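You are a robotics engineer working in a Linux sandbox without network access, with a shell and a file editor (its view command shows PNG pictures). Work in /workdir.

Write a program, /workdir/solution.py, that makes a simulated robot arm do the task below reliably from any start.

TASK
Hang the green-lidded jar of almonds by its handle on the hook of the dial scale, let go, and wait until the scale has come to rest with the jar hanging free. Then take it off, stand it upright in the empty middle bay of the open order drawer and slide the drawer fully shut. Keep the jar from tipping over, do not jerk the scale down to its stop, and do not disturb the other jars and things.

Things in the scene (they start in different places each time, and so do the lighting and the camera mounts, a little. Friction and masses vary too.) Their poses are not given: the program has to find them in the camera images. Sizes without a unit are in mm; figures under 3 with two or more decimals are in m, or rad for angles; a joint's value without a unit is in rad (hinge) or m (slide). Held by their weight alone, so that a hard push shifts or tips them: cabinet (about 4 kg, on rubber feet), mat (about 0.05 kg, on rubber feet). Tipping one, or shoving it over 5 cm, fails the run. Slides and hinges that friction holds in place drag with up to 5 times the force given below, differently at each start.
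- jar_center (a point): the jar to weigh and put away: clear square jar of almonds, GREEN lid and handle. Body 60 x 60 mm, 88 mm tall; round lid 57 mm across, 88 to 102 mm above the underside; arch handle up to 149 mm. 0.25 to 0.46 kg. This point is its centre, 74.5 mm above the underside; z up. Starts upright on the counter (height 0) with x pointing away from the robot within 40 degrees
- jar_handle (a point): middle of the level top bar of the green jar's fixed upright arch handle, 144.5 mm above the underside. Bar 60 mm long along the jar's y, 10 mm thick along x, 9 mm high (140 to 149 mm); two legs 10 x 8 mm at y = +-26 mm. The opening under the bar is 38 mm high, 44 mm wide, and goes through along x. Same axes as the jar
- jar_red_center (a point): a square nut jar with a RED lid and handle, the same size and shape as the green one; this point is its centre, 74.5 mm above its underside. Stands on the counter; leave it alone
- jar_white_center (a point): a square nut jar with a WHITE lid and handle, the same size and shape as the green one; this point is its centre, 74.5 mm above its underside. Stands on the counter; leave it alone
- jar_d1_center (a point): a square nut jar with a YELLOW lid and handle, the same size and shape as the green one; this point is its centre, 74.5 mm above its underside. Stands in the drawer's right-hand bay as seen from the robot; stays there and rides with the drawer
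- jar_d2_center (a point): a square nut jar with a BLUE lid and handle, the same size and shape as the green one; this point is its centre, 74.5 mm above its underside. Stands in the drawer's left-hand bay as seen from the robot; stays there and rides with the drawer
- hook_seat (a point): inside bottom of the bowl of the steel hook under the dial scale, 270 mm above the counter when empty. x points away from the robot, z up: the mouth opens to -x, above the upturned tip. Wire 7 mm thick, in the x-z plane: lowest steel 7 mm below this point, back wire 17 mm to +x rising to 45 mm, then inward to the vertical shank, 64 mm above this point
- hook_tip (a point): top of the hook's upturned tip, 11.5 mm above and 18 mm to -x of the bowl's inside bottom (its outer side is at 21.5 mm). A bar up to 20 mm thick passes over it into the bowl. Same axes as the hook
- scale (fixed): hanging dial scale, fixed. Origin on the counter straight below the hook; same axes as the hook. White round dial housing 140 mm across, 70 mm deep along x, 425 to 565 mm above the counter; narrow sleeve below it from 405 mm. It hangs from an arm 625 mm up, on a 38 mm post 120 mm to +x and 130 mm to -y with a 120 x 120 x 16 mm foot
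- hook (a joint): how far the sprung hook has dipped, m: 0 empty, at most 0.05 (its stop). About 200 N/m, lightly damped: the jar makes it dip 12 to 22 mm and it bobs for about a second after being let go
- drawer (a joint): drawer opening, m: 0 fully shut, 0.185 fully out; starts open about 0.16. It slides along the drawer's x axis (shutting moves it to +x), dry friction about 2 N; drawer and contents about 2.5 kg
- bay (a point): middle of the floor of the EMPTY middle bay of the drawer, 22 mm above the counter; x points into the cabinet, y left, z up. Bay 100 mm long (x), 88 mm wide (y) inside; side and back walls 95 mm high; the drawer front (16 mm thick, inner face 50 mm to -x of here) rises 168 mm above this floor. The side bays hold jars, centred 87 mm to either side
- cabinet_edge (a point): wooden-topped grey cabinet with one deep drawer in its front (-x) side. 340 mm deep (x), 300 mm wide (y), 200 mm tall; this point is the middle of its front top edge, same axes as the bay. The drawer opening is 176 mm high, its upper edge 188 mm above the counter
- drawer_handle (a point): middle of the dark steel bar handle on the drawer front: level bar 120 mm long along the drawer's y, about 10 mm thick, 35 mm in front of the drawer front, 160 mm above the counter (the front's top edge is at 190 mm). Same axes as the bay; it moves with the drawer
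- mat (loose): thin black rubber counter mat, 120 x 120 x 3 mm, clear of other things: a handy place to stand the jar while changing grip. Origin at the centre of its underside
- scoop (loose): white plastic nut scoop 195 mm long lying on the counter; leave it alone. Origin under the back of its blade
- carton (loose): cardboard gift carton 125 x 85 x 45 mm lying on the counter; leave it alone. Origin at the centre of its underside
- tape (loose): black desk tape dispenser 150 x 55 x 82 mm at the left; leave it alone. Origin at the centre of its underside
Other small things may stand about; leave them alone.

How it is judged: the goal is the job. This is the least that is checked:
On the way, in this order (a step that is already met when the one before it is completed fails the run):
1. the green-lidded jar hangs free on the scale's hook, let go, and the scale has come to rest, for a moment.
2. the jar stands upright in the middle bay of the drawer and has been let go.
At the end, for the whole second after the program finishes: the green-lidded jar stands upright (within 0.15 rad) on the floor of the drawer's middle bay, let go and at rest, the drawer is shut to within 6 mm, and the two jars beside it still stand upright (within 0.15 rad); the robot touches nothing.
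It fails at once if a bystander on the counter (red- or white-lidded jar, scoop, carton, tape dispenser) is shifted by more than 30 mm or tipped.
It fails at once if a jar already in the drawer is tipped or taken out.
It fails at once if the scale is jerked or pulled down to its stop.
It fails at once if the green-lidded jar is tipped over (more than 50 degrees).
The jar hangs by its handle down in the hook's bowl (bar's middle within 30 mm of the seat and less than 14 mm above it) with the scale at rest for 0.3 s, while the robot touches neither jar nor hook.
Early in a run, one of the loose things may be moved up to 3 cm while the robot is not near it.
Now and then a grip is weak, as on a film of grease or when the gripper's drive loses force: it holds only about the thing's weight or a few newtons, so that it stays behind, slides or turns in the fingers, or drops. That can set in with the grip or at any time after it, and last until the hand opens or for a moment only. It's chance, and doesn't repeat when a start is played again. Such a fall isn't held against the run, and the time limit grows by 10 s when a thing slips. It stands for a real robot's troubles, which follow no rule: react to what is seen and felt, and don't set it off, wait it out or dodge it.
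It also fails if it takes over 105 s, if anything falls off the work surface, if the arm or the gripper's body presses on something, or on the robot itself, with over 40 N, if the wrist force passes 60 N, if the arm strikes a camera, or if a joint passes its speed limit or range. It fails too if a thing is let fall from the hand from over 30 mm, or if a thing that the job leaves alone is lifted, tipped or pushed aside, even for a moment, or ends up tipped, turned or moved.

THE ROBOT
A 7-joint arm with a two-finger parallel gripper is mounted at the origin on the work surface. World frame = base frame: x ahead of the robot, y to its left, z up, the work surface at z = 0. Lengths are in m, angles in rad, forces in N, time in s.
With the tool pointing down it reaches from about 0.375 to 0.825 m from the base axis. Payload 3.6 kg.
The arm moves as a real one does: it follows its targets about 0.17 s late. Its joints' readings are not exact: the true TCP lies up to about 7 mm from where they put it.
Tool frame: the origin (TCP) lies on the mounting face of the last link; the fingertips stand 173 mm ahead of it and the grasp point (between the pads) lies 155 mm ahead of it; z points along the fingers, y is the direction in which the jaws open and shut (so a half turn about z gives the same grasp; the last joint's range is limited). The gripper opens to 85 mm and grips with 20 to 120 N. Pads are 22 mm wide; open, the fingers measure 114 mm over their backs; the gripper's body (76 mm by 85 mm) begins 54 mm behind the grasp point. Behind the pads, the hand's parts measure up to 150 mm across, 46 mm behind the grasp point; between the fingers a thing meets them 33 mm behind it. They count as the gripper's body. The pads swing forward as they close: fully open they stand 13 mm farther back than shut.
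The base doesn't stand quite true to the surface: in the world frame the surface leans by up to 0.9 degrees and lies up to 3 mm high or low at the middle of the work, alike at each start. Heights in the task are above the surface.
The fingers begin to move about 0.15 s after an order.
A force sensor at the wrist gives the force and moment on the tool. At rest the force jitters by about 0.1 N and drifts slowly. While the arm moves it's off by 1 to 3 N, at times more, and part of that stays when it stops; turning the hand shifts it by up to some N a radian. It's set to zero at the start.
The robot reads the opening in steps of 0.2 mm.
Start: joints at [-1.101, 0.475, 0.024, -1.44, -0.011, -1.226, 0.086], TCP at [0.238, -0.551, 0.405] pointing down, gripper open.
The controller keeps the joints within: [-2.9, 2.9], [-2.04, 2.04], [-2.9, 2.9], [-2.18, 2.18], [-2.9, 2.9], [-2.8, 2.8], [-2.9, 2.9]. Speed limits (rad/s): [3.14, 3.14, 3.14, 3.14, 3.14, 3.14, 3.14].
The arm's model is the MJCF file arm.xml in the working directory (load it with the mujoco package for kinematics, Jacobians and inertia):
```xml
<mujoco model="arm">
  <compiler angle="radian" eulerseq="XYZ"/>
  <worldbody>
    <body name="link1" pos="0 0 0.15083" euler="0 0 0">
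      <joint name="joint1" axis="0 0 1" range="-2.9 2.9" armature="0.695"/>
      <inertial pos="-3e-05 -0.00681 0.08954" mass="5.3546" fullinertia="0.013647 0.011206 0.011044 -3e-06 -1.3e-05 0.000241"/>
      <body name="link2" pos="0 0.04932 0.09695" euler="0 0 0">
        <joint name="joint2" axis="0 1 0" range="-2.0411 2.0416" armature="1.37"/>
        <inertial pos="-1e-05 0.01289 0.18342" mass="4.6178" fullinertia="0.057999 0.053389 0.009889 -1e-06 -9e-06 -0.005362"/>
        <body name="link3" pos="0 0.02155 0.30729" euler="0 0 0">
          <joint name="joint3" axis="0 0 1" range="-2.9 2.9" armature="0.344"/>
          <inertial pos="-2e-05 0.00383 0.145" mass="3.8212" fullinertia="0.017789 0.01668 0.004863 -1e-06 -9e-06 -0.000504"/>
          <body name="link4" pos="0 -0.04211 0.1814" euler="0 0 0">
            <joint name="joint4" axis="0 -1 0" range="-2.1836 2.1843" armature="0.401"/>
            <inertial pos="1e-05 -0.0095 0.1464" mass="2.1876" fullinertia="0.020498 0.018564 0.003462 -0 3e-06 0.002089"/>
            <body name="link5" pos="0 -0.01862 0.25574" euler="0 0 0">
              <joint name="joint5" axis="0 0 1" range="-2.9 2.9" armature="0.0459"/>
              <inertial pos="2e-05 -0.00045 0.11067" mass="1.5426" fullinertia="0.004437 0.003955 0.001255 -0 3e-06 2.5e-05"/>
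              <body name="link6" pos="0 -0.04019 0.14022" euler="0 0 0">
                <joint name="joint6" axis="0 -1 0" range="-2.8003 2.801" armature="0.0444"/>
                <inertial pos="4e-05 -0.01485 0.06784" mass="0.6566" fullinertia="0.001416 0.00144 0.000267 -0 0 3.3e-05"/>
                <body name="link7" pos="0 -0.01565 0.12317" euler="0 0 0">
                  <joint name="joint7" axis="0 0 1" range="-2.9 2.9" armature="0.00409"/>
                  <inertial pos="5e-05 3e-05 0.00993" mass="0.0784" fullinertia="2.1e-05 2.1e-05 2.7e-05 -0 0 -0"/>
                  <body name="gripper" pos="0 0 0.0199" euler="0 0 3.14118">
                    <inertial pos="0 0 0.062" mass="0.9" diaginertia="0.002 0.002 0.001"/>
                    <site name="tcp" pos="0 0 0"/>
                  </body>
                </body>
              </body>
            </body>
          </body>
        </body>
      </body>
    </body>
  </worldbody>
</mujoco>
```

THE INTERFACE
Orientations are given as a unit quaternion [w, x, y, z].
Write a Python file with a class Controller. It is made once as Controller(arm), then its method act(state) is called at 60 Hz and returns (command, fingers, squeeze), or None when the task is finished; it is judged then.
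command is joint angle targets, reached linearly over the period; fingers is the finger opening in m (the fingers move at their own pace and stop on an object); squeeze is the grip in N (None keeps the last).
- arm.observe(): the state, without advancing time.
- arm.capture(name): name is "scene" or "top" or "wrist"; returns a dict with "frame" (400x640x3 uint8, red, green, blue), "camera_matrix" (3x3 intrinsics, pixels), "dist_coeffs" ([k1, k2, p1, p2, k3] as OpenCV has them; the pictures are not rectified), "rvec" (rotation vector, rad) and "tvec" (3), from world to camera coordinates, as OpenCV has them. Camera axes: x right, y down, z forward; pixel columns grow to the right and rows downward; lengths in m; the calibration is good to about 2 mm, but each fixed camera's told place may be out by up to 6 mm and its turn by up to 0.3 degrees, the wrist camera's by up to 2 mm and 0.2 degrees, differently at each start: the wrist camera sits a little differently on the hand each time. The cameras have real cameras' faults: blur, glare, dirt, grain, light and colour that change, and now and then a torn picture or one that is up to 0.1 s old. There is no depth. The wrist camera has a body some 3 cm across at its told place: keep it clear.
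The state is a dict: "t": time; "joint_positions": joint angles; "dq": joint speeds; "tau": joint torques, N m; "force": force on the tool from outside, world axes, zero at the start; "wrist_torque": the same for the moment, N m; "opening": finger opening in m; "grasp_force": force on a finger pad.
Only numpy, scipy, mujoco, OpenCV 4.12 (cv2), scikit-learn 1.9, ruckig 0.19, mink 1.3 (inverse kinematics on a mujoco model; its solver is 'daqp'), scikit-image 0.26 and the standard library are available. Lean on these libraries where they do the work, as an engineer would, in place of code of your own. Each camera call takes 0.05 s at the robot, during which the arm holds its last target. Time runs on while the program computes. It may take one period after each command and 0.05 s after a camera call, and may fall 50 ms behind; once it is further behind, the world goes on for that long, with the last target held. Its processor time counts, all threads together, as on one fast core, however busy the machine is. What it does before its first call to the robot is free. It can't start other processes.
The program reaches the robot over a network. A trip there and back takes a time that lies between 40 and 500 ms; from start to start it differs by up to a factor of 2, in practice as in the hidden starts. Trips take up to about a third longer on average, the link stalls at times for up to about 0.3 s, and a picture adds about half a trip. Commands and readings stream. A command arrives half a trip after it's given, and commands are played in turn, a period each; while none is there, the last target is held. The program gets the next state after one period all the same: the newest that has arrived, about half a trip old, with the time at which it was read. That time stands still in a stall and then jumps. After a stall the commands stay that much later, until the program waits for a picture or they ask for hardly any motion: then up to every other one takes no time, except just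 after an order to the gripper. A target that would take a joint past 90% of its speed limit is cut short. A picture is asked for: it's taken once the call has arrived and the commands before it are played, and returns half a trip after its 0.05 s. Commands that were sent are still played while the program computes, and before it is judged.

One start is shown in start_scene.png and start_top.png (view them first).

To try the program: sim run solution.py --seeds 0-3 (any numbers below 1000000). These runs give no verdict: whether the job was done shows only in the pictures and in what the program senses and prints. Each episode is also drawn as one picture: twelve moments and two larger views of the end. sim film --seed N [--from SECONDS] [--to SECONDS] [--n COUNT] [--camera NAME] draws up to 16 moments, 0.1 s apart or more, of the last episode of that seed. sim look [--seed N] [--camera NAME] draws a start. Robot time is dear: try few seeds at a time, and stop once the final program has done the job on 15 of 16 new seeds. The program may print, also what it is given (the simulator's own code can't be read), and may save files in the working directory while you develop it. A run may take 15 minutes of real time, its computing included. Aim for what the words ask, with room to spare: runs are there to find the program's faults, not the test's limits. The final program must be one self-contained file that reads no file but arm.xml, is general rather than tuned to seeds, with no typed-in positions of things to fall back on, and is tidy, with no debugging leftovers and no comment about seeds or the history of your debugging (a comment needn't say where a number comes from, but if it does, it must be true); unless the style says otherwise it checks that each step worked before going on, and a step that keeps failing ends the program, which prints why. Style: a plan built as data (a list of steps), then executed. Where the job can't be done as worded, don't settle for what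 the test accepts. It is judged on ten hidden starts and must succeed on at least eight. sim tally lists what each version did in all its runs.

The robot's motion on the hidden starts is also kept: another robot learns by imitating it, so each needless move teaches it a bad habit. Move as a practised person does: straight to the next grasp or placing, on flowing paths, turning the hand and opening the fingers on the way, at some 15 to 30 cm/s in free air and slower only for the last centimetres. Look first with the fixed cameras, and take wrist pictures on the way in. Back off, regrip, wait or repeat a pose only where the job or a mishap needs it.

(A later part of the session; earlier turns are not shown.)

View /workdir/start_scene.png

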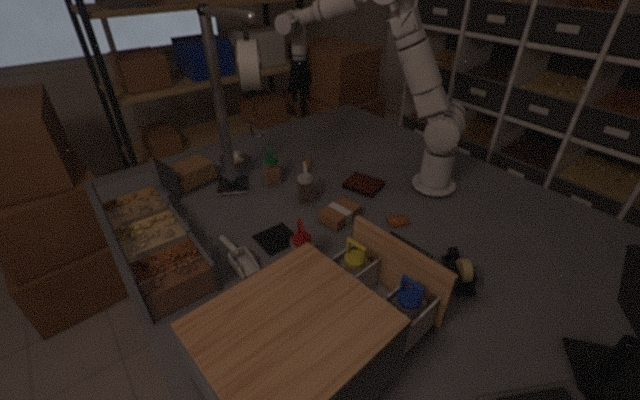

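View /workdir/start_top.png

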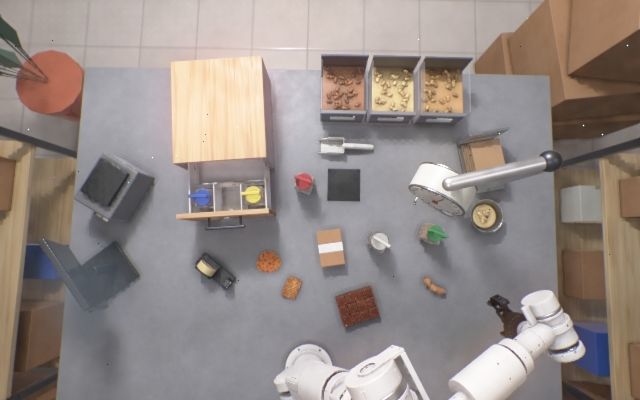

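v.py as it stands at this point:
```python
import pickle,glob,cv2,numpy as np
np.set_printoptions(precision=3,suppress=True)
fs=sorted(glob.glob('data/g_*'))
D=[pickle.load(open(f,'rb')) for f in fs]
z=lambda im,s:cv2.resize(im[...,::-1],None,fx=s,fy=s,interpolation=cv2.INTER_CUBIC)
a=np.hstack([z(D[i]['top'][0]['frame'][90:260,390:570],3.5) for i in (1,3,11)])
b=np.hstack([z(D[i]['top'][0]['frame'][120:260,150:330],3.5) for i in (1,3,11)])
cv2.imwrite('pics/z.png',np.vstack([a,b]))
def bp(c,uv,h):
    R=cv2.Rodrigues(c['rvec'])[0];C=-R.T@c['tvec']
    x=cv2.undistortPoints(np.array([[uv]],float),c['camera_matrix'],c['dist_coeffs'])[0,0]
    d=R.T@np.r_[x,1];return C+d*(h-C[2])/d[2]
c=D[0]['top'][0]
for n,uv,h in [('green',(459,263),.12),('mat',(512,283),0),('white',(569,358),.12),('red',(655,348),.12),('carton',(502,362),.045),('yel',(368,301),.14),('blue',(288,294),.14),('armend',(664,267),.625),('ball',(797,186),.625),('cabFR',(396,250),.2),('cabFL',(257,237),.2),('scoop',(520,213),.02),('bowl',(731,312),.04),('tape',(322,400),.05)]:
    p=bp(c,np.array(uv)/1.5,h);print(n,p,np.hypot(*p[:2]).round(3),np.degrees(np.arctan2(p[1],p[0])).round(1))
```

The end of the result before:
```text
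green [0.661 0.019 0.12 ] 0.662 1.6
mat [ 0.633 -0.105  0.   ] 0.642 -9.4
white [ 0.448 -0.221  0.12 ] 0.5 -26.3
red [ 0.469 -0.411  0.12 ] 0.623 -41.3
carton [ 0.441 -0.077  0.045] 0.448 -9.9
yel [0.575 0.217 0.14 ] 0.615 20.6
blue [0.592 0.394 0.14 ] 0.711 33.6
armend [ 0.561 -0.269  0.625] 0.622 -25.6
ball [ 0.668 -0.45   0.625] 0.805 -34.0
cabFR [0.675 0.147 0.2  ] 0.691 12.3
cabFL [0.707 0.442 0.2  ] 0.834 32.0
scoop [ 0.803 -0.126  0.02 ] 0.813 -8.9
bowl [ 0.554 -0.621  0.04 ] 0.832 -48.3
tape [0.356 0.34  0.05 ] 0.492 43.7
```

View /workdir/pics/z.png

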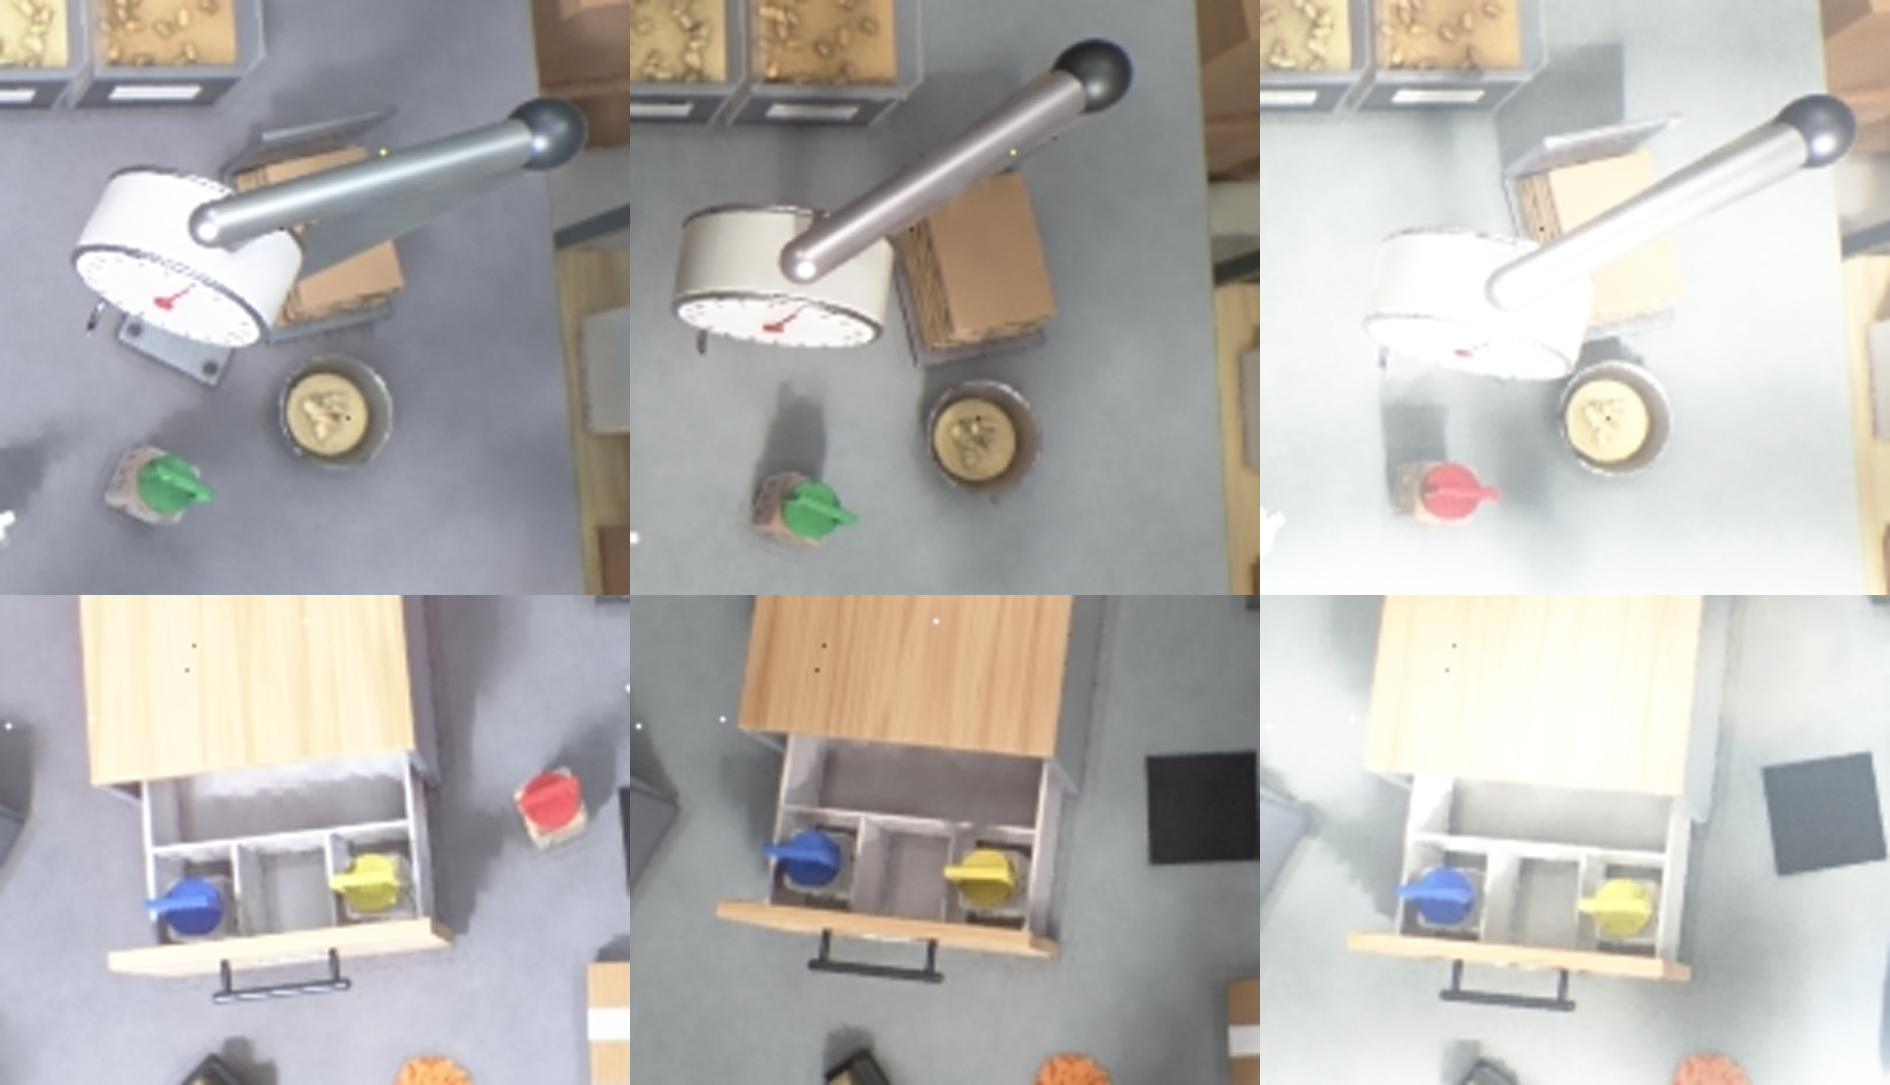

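```bash
cd /workdir; cat > reach.py <<'E'
import numpy as np, mujoco
from scipy.optimize import minimize
from scipy.spatial.transform import Rotation as Rot
np.set_printoptions(precision=2,suppress=True)
m=mujoco.MjModel.from_xml_path('arm.xml');d=mujoco.MjData(m)
def fk(q):
    d.qpos[:]=q;mujoco.mj_kinematics(m,d);R=d.site_xmat[0].reshape(3,3).copy();return d.site_xpos[0]+.155*R[:,2],R
def Rh(az,th):
    z=np.array([np.sin(th)*np.cos(az),np.sin(th)*np.sin(az),-np.cos(th)]);x=np.array([np.cos(th)*np.cos(az),np.cos(th)*np.sin(az),np.sin(th)])
    return np.c_[x,np.cross(z,x),z]
lim=np.array([2.85,2,2.85,2.14,2.85,2.75,2.85])
for z in (.07,.2):
 for th in (40,45,50,55,60):
  for az in (0,20,-20):
   out=[]
   for q3 in (0,-.5,.5,-1,1):
    R0=Rh(np.radians(az),np.radians(th))
    def con(q):
        p,R=fk(q);return np.r_[p[1],p[2]-z,Rot.from_matrix(R@R0.T).as_rotvec(),q[2]-q3]
    r=minimize(lambda q:fk(q)[0][0],[-q3*.7,.6,q3,-2.1,0,.4,0],constraints={'type':'eq','fun':con},bounds=list(zip(-lim,lim)),method='SLSQP')
    out.append(r.fun if r.success else np.nan)
    if q3==0:q0=r.x
   print(z,th,az,np.round(np.array(out)*1000),q0)
E
python reach.py
```

```text
0.07 40 0 [609. 624. 606. 621. 622.] [ 0.1   0.56  0.   -2.14  0.26  0.26 -0.17]
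0.07 40 20 [645. 626. 639. 609.  nan] [-0.08  0.61  0.   -2.14 -0.83  0.37  0.45]
0.07 40 -20 [554. 550. 580. 602. 603.] [ 0.2   0.52  0.   -2.14  1.21  0.37 -0.75]
0.07 45 0 [634. 638. 637. 636. 648.] [ 0.11  0.6   0.   -2.14  0.2   0.39 -0.11]
0.07 45 20 [659. 640. 663. 625. 635.] [-0.09  0.64  0.   -2.14 -0.7   0.48  0.33]
0.07 45 -20 [578. 571. 602. 612. 624.] [ 0.24  0.57  0.   -2.14  1.03  0.47 -0.53]
0.07 50 0 [654. 651. 662. 649. 673.] [ 0.11  0.65  0.   -2.14  0.16  0.52 -0.07]
0.07 50 20 [673. 653. 683. 637. 666.] [-0.09  0.68  0.   -2.14 -0.62  0.6   0.24]
0.07 50 -20 [598. 588. 622. 619. 644.] [ 0.26  0.62  0.   -2.14  0.91  0.59 -0.39]
0.07 55 0 [671. 662. 684. 658. 695.] [ 0.11  0.7   0.   -2.14  0.14  0.66 -0.05]
0.07 55 20 [685. 664. 699. 647. 692.] [-0.1   0.72  0.   -2.14 -0.57  0.72  0.18]
0.07 55 -20 [615. 601. 639. 624. 661.] [ 0.28  0.68  0.   -2.14  0.83  0.71 -0.29]
0.07 60 0 [685. 671. 701. 665. 714.] [ 0.11  0.75  0.   -2.14  0.13  0.8  -0.04]
0.07 60 20 [695. 672. 712. 653. 712.] [-0.11  0.77  0.   -2.14 -0.54  0.85  0.14]
0.07 60 -20 [628. 611. 654. 627. 677.] [ 0.3   0.73  0.   -2.14  0.78  0.84 -0.22]
0.2 40 0 [680. 523.  nan  nan  nan] [ 0.03  0.41  0.   -2.03 -1.07 -0.02  1.1 ]
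0.2 40 20 [626. 599. 560. 580. 667.] [-0.18  0.34  0.   -2.14 -1.66  0.33  1.24]
0.2 40 -20 [520. 599. 546. 504. 567.] [ 0.07  0.17  0.   -2.14  2.15  0.32 -1.84]
0.2 45 0 [ nan 619.  nan 617.  nan] [ 0.03  0.21  0.   -2.14  1.19  0.   -1.16]
0.2 45 20 [648. 621. 569. 602. 716.] [-0.15  0.38  0.   -2.14 -1.3   0.36  0.92]
0.2 45 -20 [535. 609. 565. 517. 589.] [ 0.15  0.2   0.   -2.14  1.78  0.35 -1.43]
0.2 50 0 [615. 631. 620. 635. 636.] [ 0.11  0.32  0.   -2.14  0.42  0.2  -0.34]
0.2 50 20 [664. 640. 684. 622. 613.] [-0.13  0.42  0.   -2.14 -1.04  0.42  0.67]
0.2 50 -20 [558. 528. 588.  nan 612.] [ 0.21  0.26  0.   -2.14  1.47  0.42 -1.08]
0.2 55 0 [647. 647. 655. 651. 666.] [ 0.11  0.38  0.   -2.14  0.26  0.35 -0.19]
0.2 55 20 [679. 656. 697. 639. 685.] [-0.13  0.45  0.   -2.14 -0.86  0.52  0.5 ]
0.2 55 -20 [582. 556. 611. 599. 635.] [ 0.26  0.32  0.   -2.14  1.24  0.52 -0.81]
0.2 60 0 [670. 663. 682. 664. 693.] [ 0.11  0.44  0.   -2.14  0.2   0.49 -0.12]
0.2 60 20 [692. 670. 711. 654. 708.] [-0.13  0.5   0.   -2.14 -0.74  0.63  0.39]
0.2 60 -20 [605. 581. 633. 609. 656.] [ 0.28  0.39  0.   -2.14  1.07  0.62 -0.62]
```

```bash
cd /workdir; cat > v.py <<'E'
import pickle,glob,cv2,numpy as np
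fs=sorted(glob.glob('data/g_*'))
D=[pickle.load(open(f,'rb')) for f in fs]
rows=[]
for n in ('top','scene'):
  t=[]
  for d in D:
    im=d[n][0]['frame'];f=cv2.GaussianBlur(im.astype(np.float32),(0,0),2)
    g=(f[...,1]-np.maximum(f[...,0],f[...,2]));g[:,:200]=0;g[:100]=0;g[:,500:]=0
    v,u=np.unravel_index(g.argmax(),g.shape);p=im[v-20:v+20,u-20:u+20,::-1].astype(float)
    if n=='scene':p=np.clip(p*110/p.mean(),0,255)
    t.append(cv2.resize(p.astype(np.uint8),None,fx=6,fy=6,interpolation=cv2.INTER_CUBIC))
  rows.append([np.hstack(t[:8]),np.hstack(t[8:])])
cv2.imwrite('pics/z.png',np.vstack([rows[0][0],rows[1][0],rows[0][1],rows[1][1]]))
E
python v.py
```

View /workdir/pics/z.png

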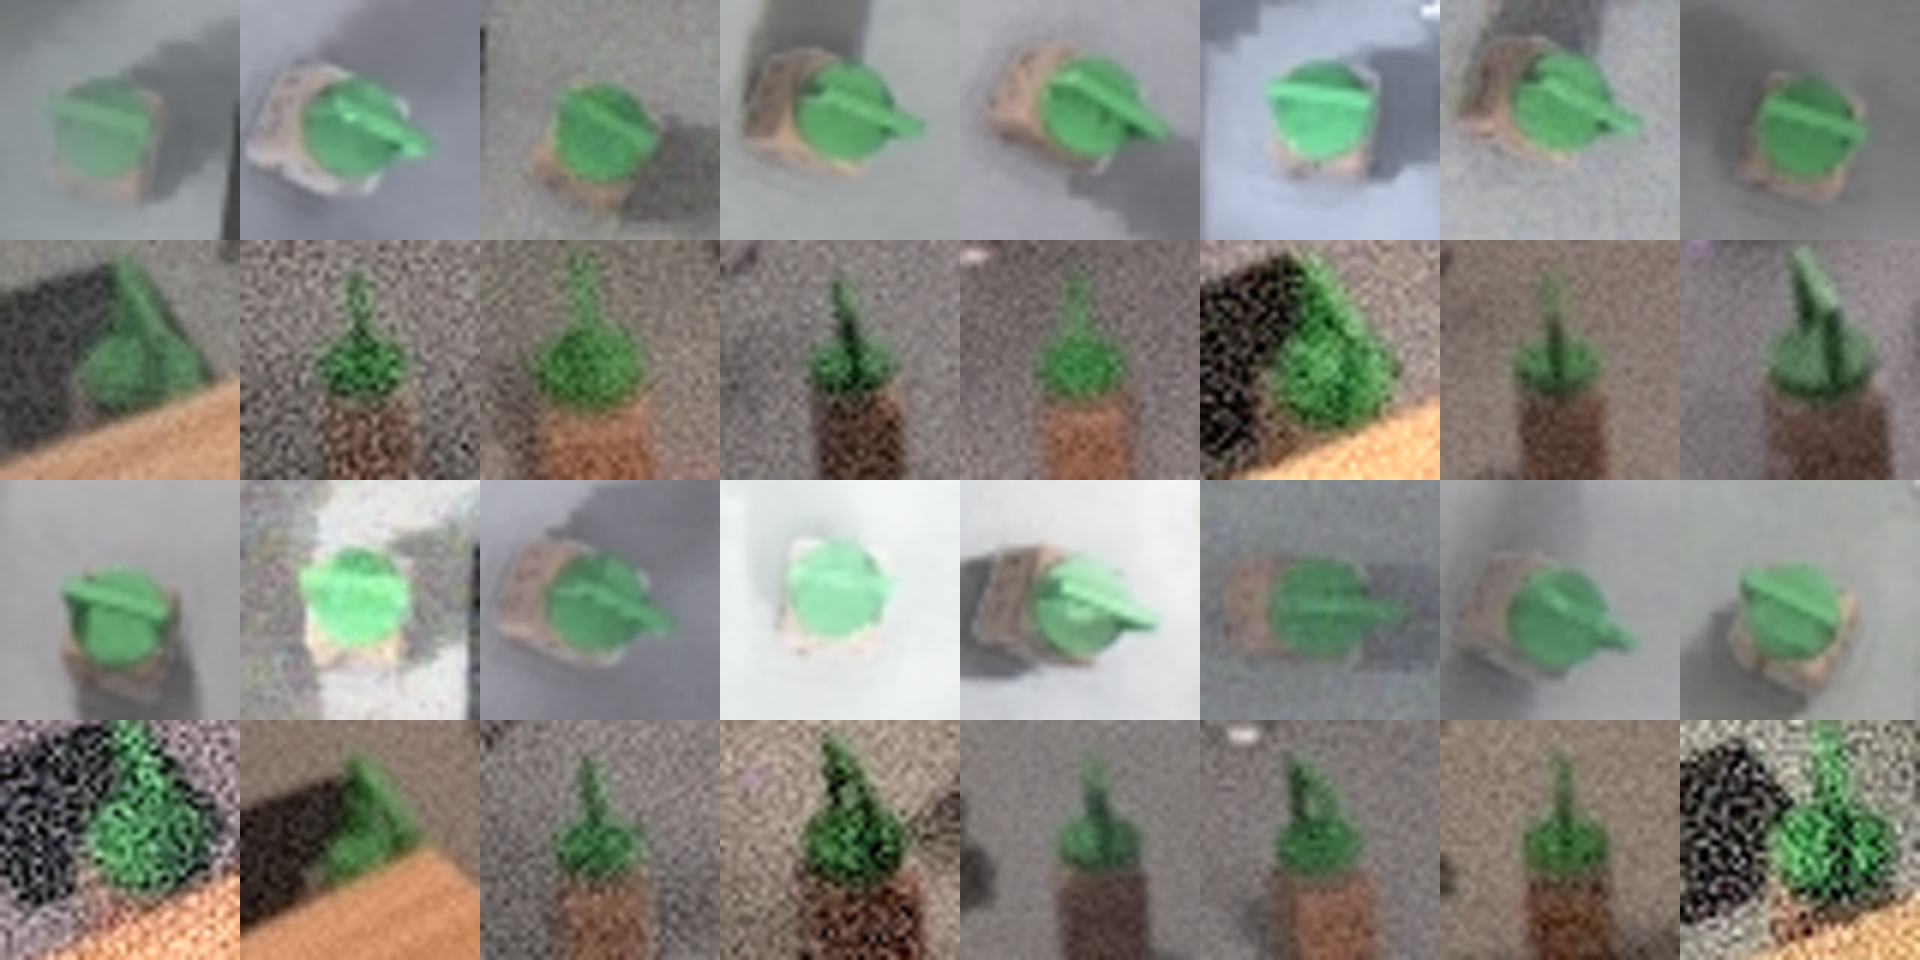

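```bash
cd /workdir; cat > vis.py <<'E'
import itertools
import cv2
import numpy as np
from scipy.optimize import least_squares
from scipy.spatial.transform import Rotation

cv2.setNumThreads(1)
EX, EY, EZ = np.eye(3)


class Failure(Exception):
    """A step did not work."""


def pose(position=(0, 0, 0), rotvec=(0, 0, 0)):
    T = np.eye(4)
    T[:3, :3] = cv2.Rodrigues(np.asarray(rotvec, float))[0]
    T[:3, 3] = position
    return T


def upright(x, y, z, yaw):
    return pose((x, y, z), EZ * yaw)


def apply(T, points):
    return np.asarray(points) @ T[:3, :3].T + T[:3, 3]


def yaw_of(T):
    return np.arctan2(T[1, 0], T[0, 0])


def wrap(angle):
    return (angle + np.pi) % (2 * np.pi) - np.pi


def corners(low, high):
    return np.array(list(itertools.product(*zip(low, high))), float)


def arc(centre, u, v, radius, start=0.0, stop=2 * np.pi, n=24):
    a = np.linspace(start, stop, n + 1)[:, None]
    return np.asarray(centre) + radius * (np.cos(a) * u + np.sin(a) * v)


def edges(*polylines, step=0.012):
    """Short segments (n, 2, 3) that follow the polylines."""
    out = []
    for line in polylines:
        for a, b in itertools.pairwise(np.asarray(line, float)):
            points = np.linspace(a, b, max(1, round(np.linalg.norm(b - a) / step)) + 1)
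            out += itertools.pairwise(points)
    return np.array(out)


class Picture:
    def __init__(self, shot):
        self.rgb = shot["frame"].astype(np.float32)
        self.K, self.dist = shot["camera_matrix"], shot["dist_coeffs"]
        self.world_to_camera = pose(shot["tvec"], shot["rvec"])
        self.eye = np.linalg.inv(self.world_to_camera)[:3, 3]
        self.tensors = {}

    def project(self, points):
        p = apply(self.world_to_camera, points)
        xy = p[..., :2] / np.maximum(p[..., 2:], 1e-3)
        r2 = np.minimum((xy * xy).sum(-1, keepdims=True), 1.5)
        k1, k2, _, _, k3 = self.dist
        return xy * (1 + r2 * (k1 + r2 * (k2 + r2 * k3))) * self.K.diagonal()[:2] + self.K[:2, 2]

    def on_level(self, pixels, height):
        """World points at the given height that are seen at the pixels."""
        xy = cv2.undistortPoints(np.asarray(pixels, float).reshape(-1, 1, 2), self.K, self.dist)[:, 0]
        rays = np.c_[xy, np.ones(len(xy))] @ self.world_to_camera[:3, :3]
        return self.eye + rays * (height - self.eye[2]) / rays[:, 2:]

    def tint(self, colour, blur=0.7):
        r, g, b = cv2.split(cv2.GaussianBlur(self.rgb, (0, 0), blur))
        excess = {"green": g - np.maximum(r, b), "blue": b - np.maximum(r, g), "yellow": np.minimum(r, g) - b - np.abs(r - g)}[colour]
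        return excess / (np.maximum(np.maximum(r, g), b) + 20)

    def edge_strength(self, segments, blur):
        """How clearly (0 to 1) the picture shows an edge along each world segment (..., 2, 3)."""
        if blur not in self.tensors:
            smooth = cv2.GaussianBlur(np.sqrt(self.rgb + 8), (0, 0), blur)
            gx, gy = (cv2.Sobel(smooth, -1, *d, scale=blur / 8) for d in ((1, 0), (0, 1)))
            total = np.ones((1, 3), np.float32)
            self.tensors[blur] = cv2.merge([cv2.transform(g, total) for g in (gx * gx, gx * gy, gy * gy)])
        ends = self.project(segments).astype(np.float32)
        middle, along = (ends[..., 0, :] + ends[..., 1, :]) / 2, ends[..., 1, :] - ends[..., 0, :]
        xx, xy, yy = cv2.split(cv2.remap(self.tensors[blur], middle, None, cv2.INTER_LINEAR))
        tx, ty = along[..., 0], along[..., 1]
        across = (xx * ty * ty - 2 * xy * tx * ty + yy * tx * tx) / (tx * tx + ty * ty + 1e-9)
        strength = np.sqrt(np.maximum(across, 0)) - np.sqrt(np.maximum(xx + yy - across, 0))
        return strength / (np.abs(strength) + 0.6)


def placed(model, poses):
    """The model's points (n, 2, 3) at each of the poses (k, [x, y, z, yaw])."""
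    x, y, z, yaw = poses.T[:4, :, None, None]
    c, s = np.cos(yaw), np.sin(yaw)
    mx, my, mz = np.moveaxis(model, -1, 0)
    return np.stack([x + c * mx - s * my, y + s * mx + c * my, z + mz], -1)


def grid(centre, spans, counts):
    axes = [np.linspace(-s, s, n) if n > 1 else [0.0] for s, n in zip(spans, counts)]
    return centre + np.stack(np.meshgrid(*axes), -1).reshape(-1, len(axes))


def climb(score, guess, steps, rounds=4):
    """Pattern search for the highest score, halving the steps each round."""
    steps = np.array(steps, float)
    for _ in range(rounds):
        for _ in range(6):
            trials = grid(guess, steps, np.where(steps > 0, 3, 1))
            scores = score(trials)
            guess = trials[scores.argmax()]
            if scores.argmax() == len(trials) // 2:
                break
        steps /= 2
    return guess, scores.max()


def edge_score(picture, model, blur):
    return lambda poses: picture.edge_strength(placed(model, poses), blur).mean(1)


def peaks(response, count, spacing):
    rows, cols = np.nonzero(response == cv2.dilate(response, np.ones((spacing, spacing))))
    best = np.argsort(-response[rows, cols])[:count]
    return np.c_[cols[best], rows[best]]


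def in_reach(points):
    radius = np.hypot(points[:, 0], points[:, 1])
    return (radius > 0.3) & (radius < 0.9) & (points[:, 0] > 0)


POST = np.array([0.12, -0.13, 0.625])
BALL_R = 0.024
def scale_edges():
    u = POST * (1, 1, 0) / np.hypot(*POST[:2])
    v = np.cross(EZ, u)
    end = EZ * POST[2]
    return edges(arc(POST, EX, EY, BALL_R, n=12), *[(end + 0.015 * s * v, POST - 0.025 * u + 0.015 * s * v) for s in (1, -1)],
                 arc((-0.035, 0, 0.495), EY, EZ, 0.07, n=32), arc((0.035, 0, 0.495), EY, EZ, 0.07, 1.2, 2.4, n=6))
SCALE_EDGES = scale_edges()

def find_scale(top):
    radius = BALL_R * top.K[0, 0] / (top.eye[2] - POST[2])
    v, u = np.mgrid[-20:21, -20:21].astype(np.float32)
    r = np.hypot(u, v) + 1e-6
    ring = np.exp(-(r - radius) ** 2 / 4)
    grey = cv2.GaussianBlur(top.rgb.mean(2), (0, 0), 1.0)
    gx, gy = cv2.Sobel(grey, -1, 1, 0), cv2.Sobel(grey, -1, 0, 1)
    size = np.hypot(gx, gy) + 20
    roundness = cv2.filter2D(gx / size, -1, ring * u / r) + cv2.filter2D(gy / size, -1, ring * v / r)
    balls = top.on_level(peaks(roundness, 20, 15), POST[2])
    trials = []
    for ball in balls:
        yaws = np.arctan2(ball[1], ball[0]) + np.radians(np.arange(-50, 70, 4))
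        trials += [np.r_[ball - apply(upright(0, 0, 0, yaw), POST), yaw] for yaw in yaws]
    trials = np.array(trials)
    guess = trials[edge_score(top, SCALE_EDGES, 2.0)(trials).argmax()]
    return climb(edge_score(top, SCALE_EDGES, 1.0), guess, (0.003, 0.003, 0, 0.02))

HANDLE_EDGES = edges(*[[(x, -0.03, 0.149), (x, 0.03, 0.149)] for x in (-0.005, 0.005)], step=0.005)
LID_EDGES = edges(arc((0, 0, 0.1), EX, EY, 0.0285))
JAR_PARTS = [np.vstack([arc((0, 0, z), EX, EY, 0.0285, n=32) for z in (0.088, 0.102)]),
             corners((-0.005, -0.03, 0.14), (0.005, 0.03, 0.149)),
             corners((-0.005, -0.03, 0.102), (0.005, -0.022, 0.14)),
             corners((-0.005, 0.022, 0.102), (0.005, 0.03, 0.14))]

def lid_spots(top, colour, count=6):
    tint = top.tint(colour, 3.0)
    spots = peaks(tint, 60, 21)
    points = top.on_level(spots, 0.11)
    keep = in_reach(points)
    return points[keep][:count], tint[spots[:, 1], spots[:, 0]][keep][:count]

def find_jar(top):
    p = lid_spots(top, "green")[0][0]
    model = np.vstack([HANDLE_EDGES, LID_EDGES])
    trials = grid(np.r_[p[:2], 0, np.arctan2(p[1], p[0])], (0.006, 0.006, 0, np.pi / 2), (7, 7, 1, 25))
    score = edge_score(top, model, 0.7)
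    return climb(score, trials[score(trials).argmax()], (0.001, 0.001, 0, 0.06), 2)

CABINET_EDGES = edges([(0, -0.15, 0.2), (0, 0.15, 0.2), (0.34, 0.15, 0.2), (0.34, -0.15, 0.2), (0, -0.15, 0.2)])
def find_drawer(top):
    blue, yellow = lid_spots(top, "blue")[0], lid_spots(top, "yellow", 12)[0]
    for b, y in itertools.product(blue, yellow):
        if abs(np.linalg.norm(b - y) - 0.174) < 0.025 and b[1] - y[1] > 0.12:
            break
    yaw = np.arctan2(y[0] - b[0], b[1] - y[1])
    mid = (b + y) / 2
    mid = top.on_level(top.project(mid), 0.13)[0]
    guess = np.r_[mid[:2] + 0.11 * np.array([np.cos(yaw), np.sin(yaw)]), 0, yaw]
    trials = grid(guess, (0.03, 0.02, 0, 0.15), (9, 7, 1, 9))
    guess = trials[edge_score(top, CABINET_EDGES, 2.0)(trials).argmax()]
    cab, s = climb(edge_score(top, CABINET_EDGES, 1.0), guess, (0.003, 0.003, 0, 0.02))
    return cab, s, apply(np.linalg.inv(upright(*cab)), mid)
E
cat > t1.py <<'E'
from vis import *
import pickle,glob,time
np.set_printoptions(precision=3,suppress=True,linewidth=200)
D=[pickle.load(open(f,'rb')) for f in sorted(glob.glob('data/g_*'))]
ims=[];out=[]
for d in D:
    t=time.process_time();top=Picture(d['top'][0]);s,ss=find_scale(top);j,js=find_jar(top);c,cs,mid=find_drawer(top)
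    print(s,'%.2f'%ss,j,'%.2f'%js,c,'%.2f'%cs,mid,'%.2f'%(time.process_time()-t));out.append((s,j,c,mid))
    im=cv2.resize(d['top'][0]['frame'][...,::-1],None,fx=2,fy=2,interpolation=cv2.INTER_CUBIC)
    for m,p in((SCALE_EDGES,s),(HANDLE_EDGES,j),(CABINET_EDGES,c)):
        for u in top.project(placed(m,p[None])[0].mean(1)):cv2.circle(im,tuple(np.round(u*2+.5).astype(int)),1,(0,0,255),-1)
    ims.append(im[100:540,300:1240])
pickle.dump(out,open('data/layouts.pkl','wb'))
cv2.imwrite('pics/z.png',np.vstack([np.hstack([ims[i],ims[k]]) for i,k in((0,1),(9,11),(6,13))]))
E
python t1.py
```

View /workdir/pics/z.png

```text
[ 0.814 -0.085  0.    -0.828] 0.24 [ 0.666  0.026  0.    -0.268] 0.20 [ 0.691  0.298  0.    -0.098] 0.55 [-0.109  0.005  0.13 ] 0.14
[0.185 0.551 0.    0.76 ] 0.19 [ 0.469 -0.412  0.    -0.459] 0.33 [0.673 0.299 0.    0.091] 0.59 [-0.118 -0.001  0.13 ] 0.13
[ 0.516  0.189  0.    -0.378] 0.23 [ 0.646 -0.104  0.    -0.522] 0.28 [ 0.677  0.297  0.    -0.085] 0.65 [-0.109 -0.009  0.13 ] 0.12
[ 0.615 -0.273  0.    -0.213] 0.33 [ 0.466 -0.418  0.    -0.304] 0.26 [ 0.693  0.304  0.    -0.087] 0.60 [-0.107  0.002  0.13 ] 0.12
[ 0.698 -0.118  0.    -0.054] 0.25 [ 0.474 -0.43   0.    -0.501] 0.34 [0.663 0.272 0.    0.018] 0.54 [-0.112 -0.002  0.13 ] 0.13
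[ 0.625 -0.285  0.    -0.424] 0.44 [ 0.66   0.028  0.    -0.189] 0.36 [ 0.69   0.307  0.    -0.045] 0.56 [-0.103 -0.001  0.13 ] 0.12
[ 0.628 -0.289  0.    -0.575] 0.37 [ 0.47  -0.433  0.    -0.411] 0.25 [ 0.677  0.287  0.    -0.023] 0.65 [-0.108 -0.002  0.13 ] 0.12
[ 0.363 -0.472  0.     0.311] 0.19 [ 0.627 -0.118  0.    -0.211] 0.33 [0.671 0.294 0.    0.057] 0.62 [-0.111 -0.001  0.13 ] 0.12
[ 0.599 -0.305  0.    -0.204] 0.39 [ 0.672  0.024  0.    -0.225] 0.30 [ 0.685  0.314  0.    -0.051] 0.61 [-0.111 -0.003  0.13 ] 0.12
[ 0.628 -0.28   0.    -0.465] 0.36 [ 0.672  0.027  0.    -0.157] 0.27 [0.701 0.274 0.    0.055] 0.42 [-0.107 -0.005  0.13 ] 0.12
[ 0.588 -0.298  0.    -0.375] 0.33 [ 0.466 -0.422  0.    -0.314] 0.28 [ 0.697  0.292  0.    -0.073] 0.61 [-0.109  0.     0.13 ] 0.12
[ 0.584 -0.329  0.    -0.276] 0.23 [ 0.623 -0.11   0.    -0.174] 0.20 [ 0.656  0.304  0.    -0.09 ] 0.45 [-0.106 -0.003  0.13 ] 0.13
[ 0.465 -0.19   0.     0.166] 0.19 [ 0.472 -0.41   0.    -0.243] 0.24 [ 0.668  0.32   0.    -0.065] 0.54 [-0.108 -0.     0.13 ] 0.12
[ 0.607 -0.291  0.    -0.37 ] 0.29 [ 0.492 -0.426  0.    -0.056] 0.27 [ 0.704  0.319  0.    -0.043] 0.56 [-0.104 -0.009  0.13 ] 0.13
[ 0.813 -0.074  0.    -0.765] 0.26 [ 0.458 -0.424  0.    -0.555] 0.29 [0.689 0.276 0.    0.078] 0.55 [-0.107 -0.001  0.13 ] 0.13
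[ 0.808 -0.195  0.    -0.758] 0.27 [ 0.656  0.031  0.    -0.421] 0.26 [ 0.687  0.319  0.    -0.087] 0.58 [-0.11   0.001  0.13 ] 0.13
```

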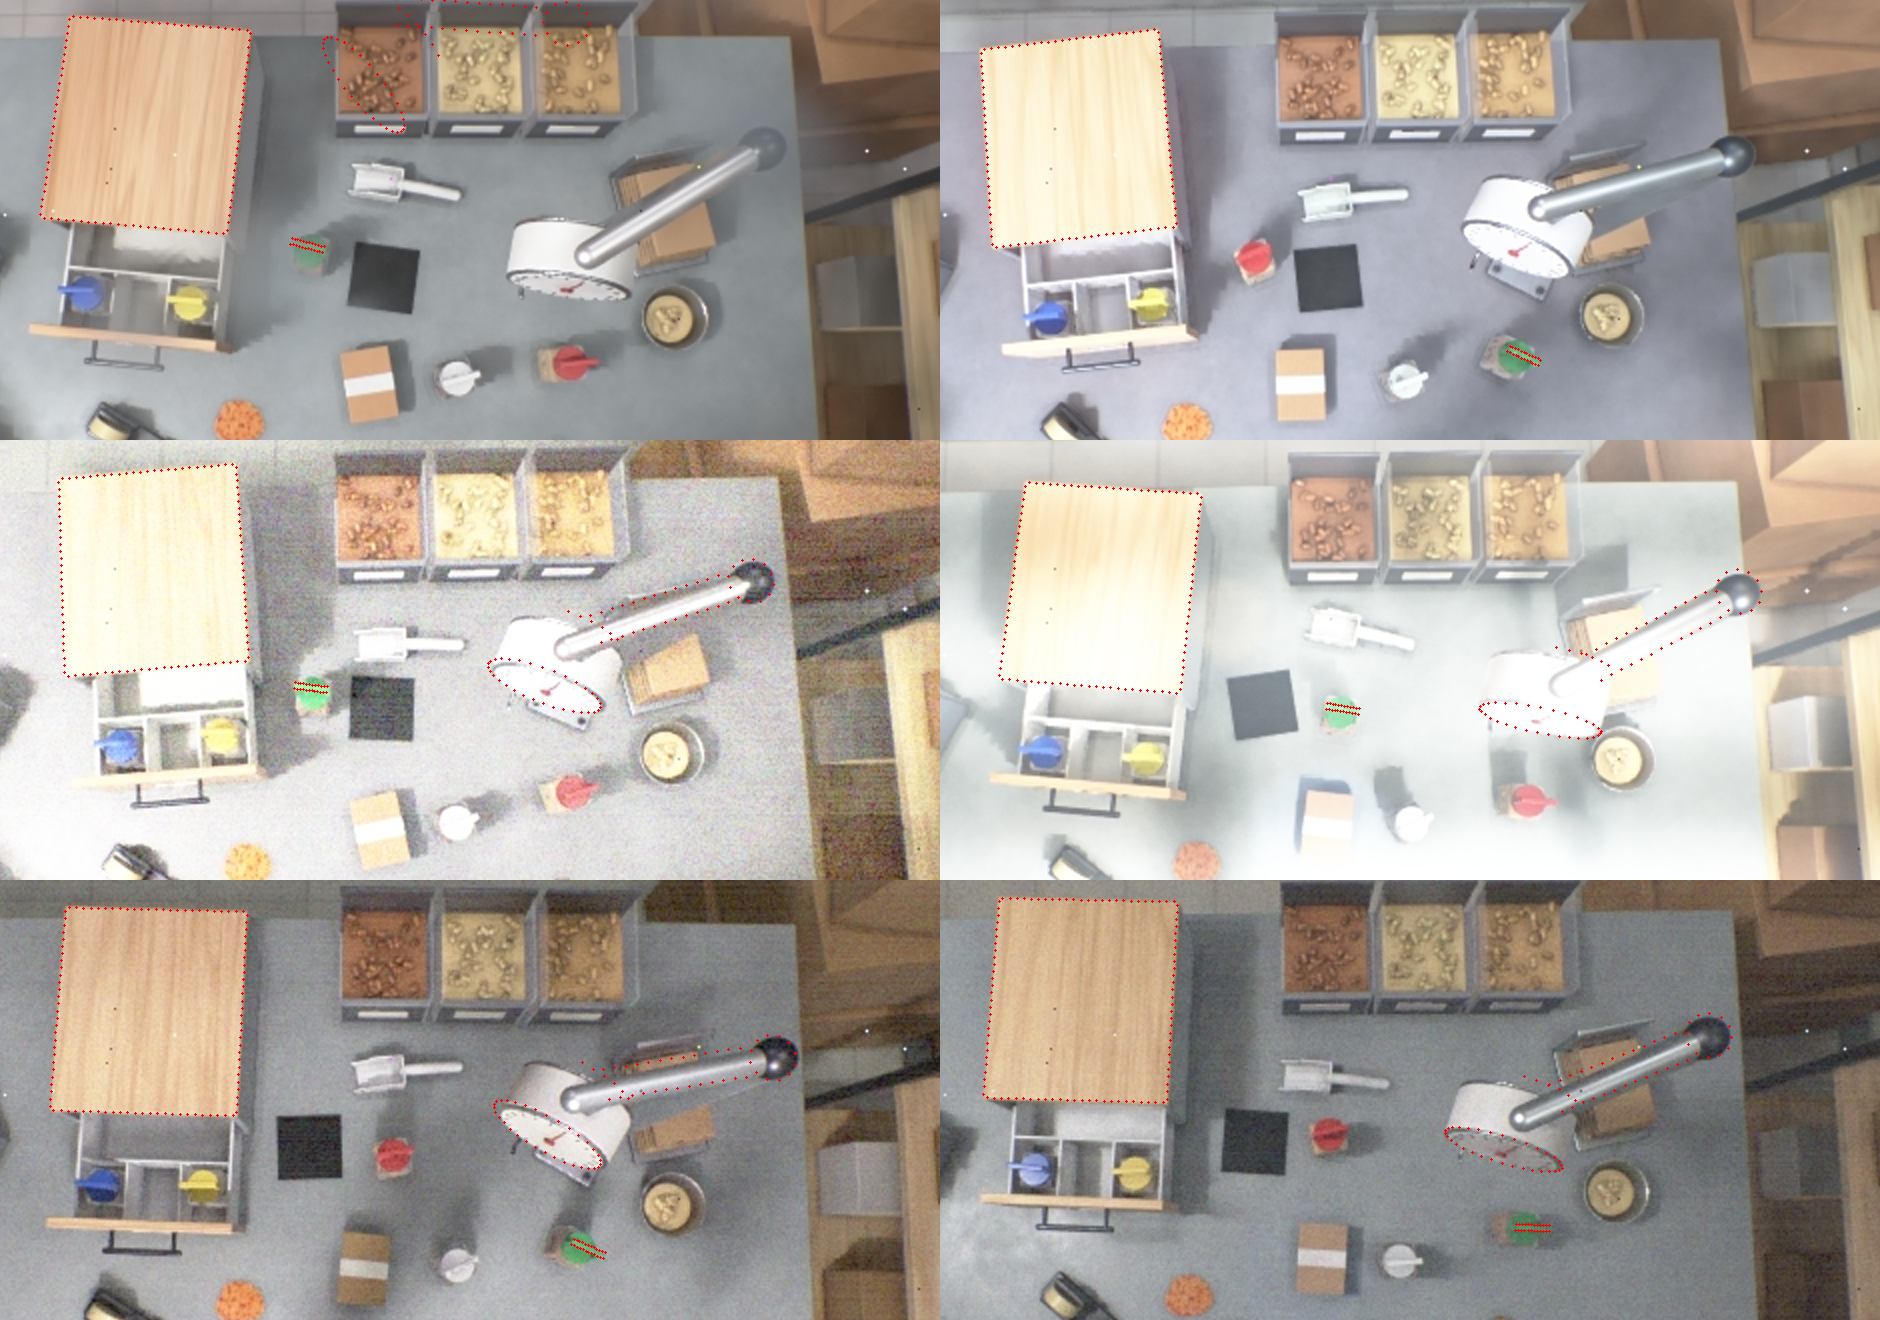

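```bash
cd /workdir; cat > t2.py <<'E'
from vis import *
import pickle,glob,time
from scipy.optimize import minimize
np.set_printoptions(precision=4,suppress=True,linewidth=200)
D=[pickle.load(open(f,'rb')) for f in sorted(glob.glob('data/g_*'))]
L=pickle.load(open('data/layouts.pkl','rb'))
good=[3,5,6,8,9,10,11,13]
P=[Picture(D[i]['top'][0]) for i in good];X=[L[i][0] for i in good]
def model(p):
    br,bz,rr,rz,dr,dx,bx,br2=p
    u = POST * (1, 1, 0) / np.hypot(*POST[:2]);v = np.cross(EZ, u)
    B=np.r_[POST[:2],bz];R=np.r_[POST[:2],rz];end=EZ*rz
    return edges(arc(B,EX,EY,br,n=16),*[np.linspace(end+rr*s*v,R-.03*u+rr*s*v,13) for s in (1,-1)],arc((-dx,0,.495),EY,EZ,dr,n=32),arc((bx,0,.495),EY,EZ,br2,.3,1.3,n=6),step=1)
p=np.array([.022,.625,.012,.625,.07,.035,.035,.07])
for it in range(5):
    X=[climb(edge_score(P[k],model(p),1.),X[k],(.003,.003,0,.02))[0] for k in range(len(P))]
    for j in range(len(p)):
        c=p[j]+np.linspace(-.006,.006,25)
        s=[np.mean([edge_score(P[k],model(np.r_[p[:j],v,p[j+1:]]),1.)(X[k][None])[0] for k in range(len(P))]) for v in c]
        p[j]=c[np.argmax(s)]
    print(p,max(s))
ims=[]
for k in range(4):
    im=cv2.resize(P[k].rgb[...,::-1].astype(np.uint8),None,fx=5,fy=5,interpolation=cv2.INTER_CUBIC)
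    for u in P[k].project(np.vstack([placed(model(p),X[k][None])[0].mean(1),[X[k][:3]+EZ*.27]])):cv2.circle(im,tuple(np.round(u*5+2).astype(int)),2,(0,0,255),-1)
    ims.append(im[500:1150,1950:2900])
cv2.imwrite('pics/z.png',np.vstack([np.hstack(ims[:2]),np.hstack(ims[2:])]))
E
python t2.py
```

View /workdir/pics/z.png

```text
[0.022  0.6245 0.012  0.625  0.0645 0.0355 0.029  0.064 ] 0.39296675
[0.0225 0.6225 0.008  0.619  0.064  0.035  0.024  0.065 ] 0.45292526
[0.023  0.6215 0.0075 0.613  0.0645 0.0345 0.024  0.065 ] 0.47164404
[0.023  0.6215 0.008  0.6075 0.064  0.0345 0.024  0.066 ] 0.47674093
[0.0235 0.622  0.008  0.603  0.064  0.0345 0.024  0.066 ] 0.47775894
```

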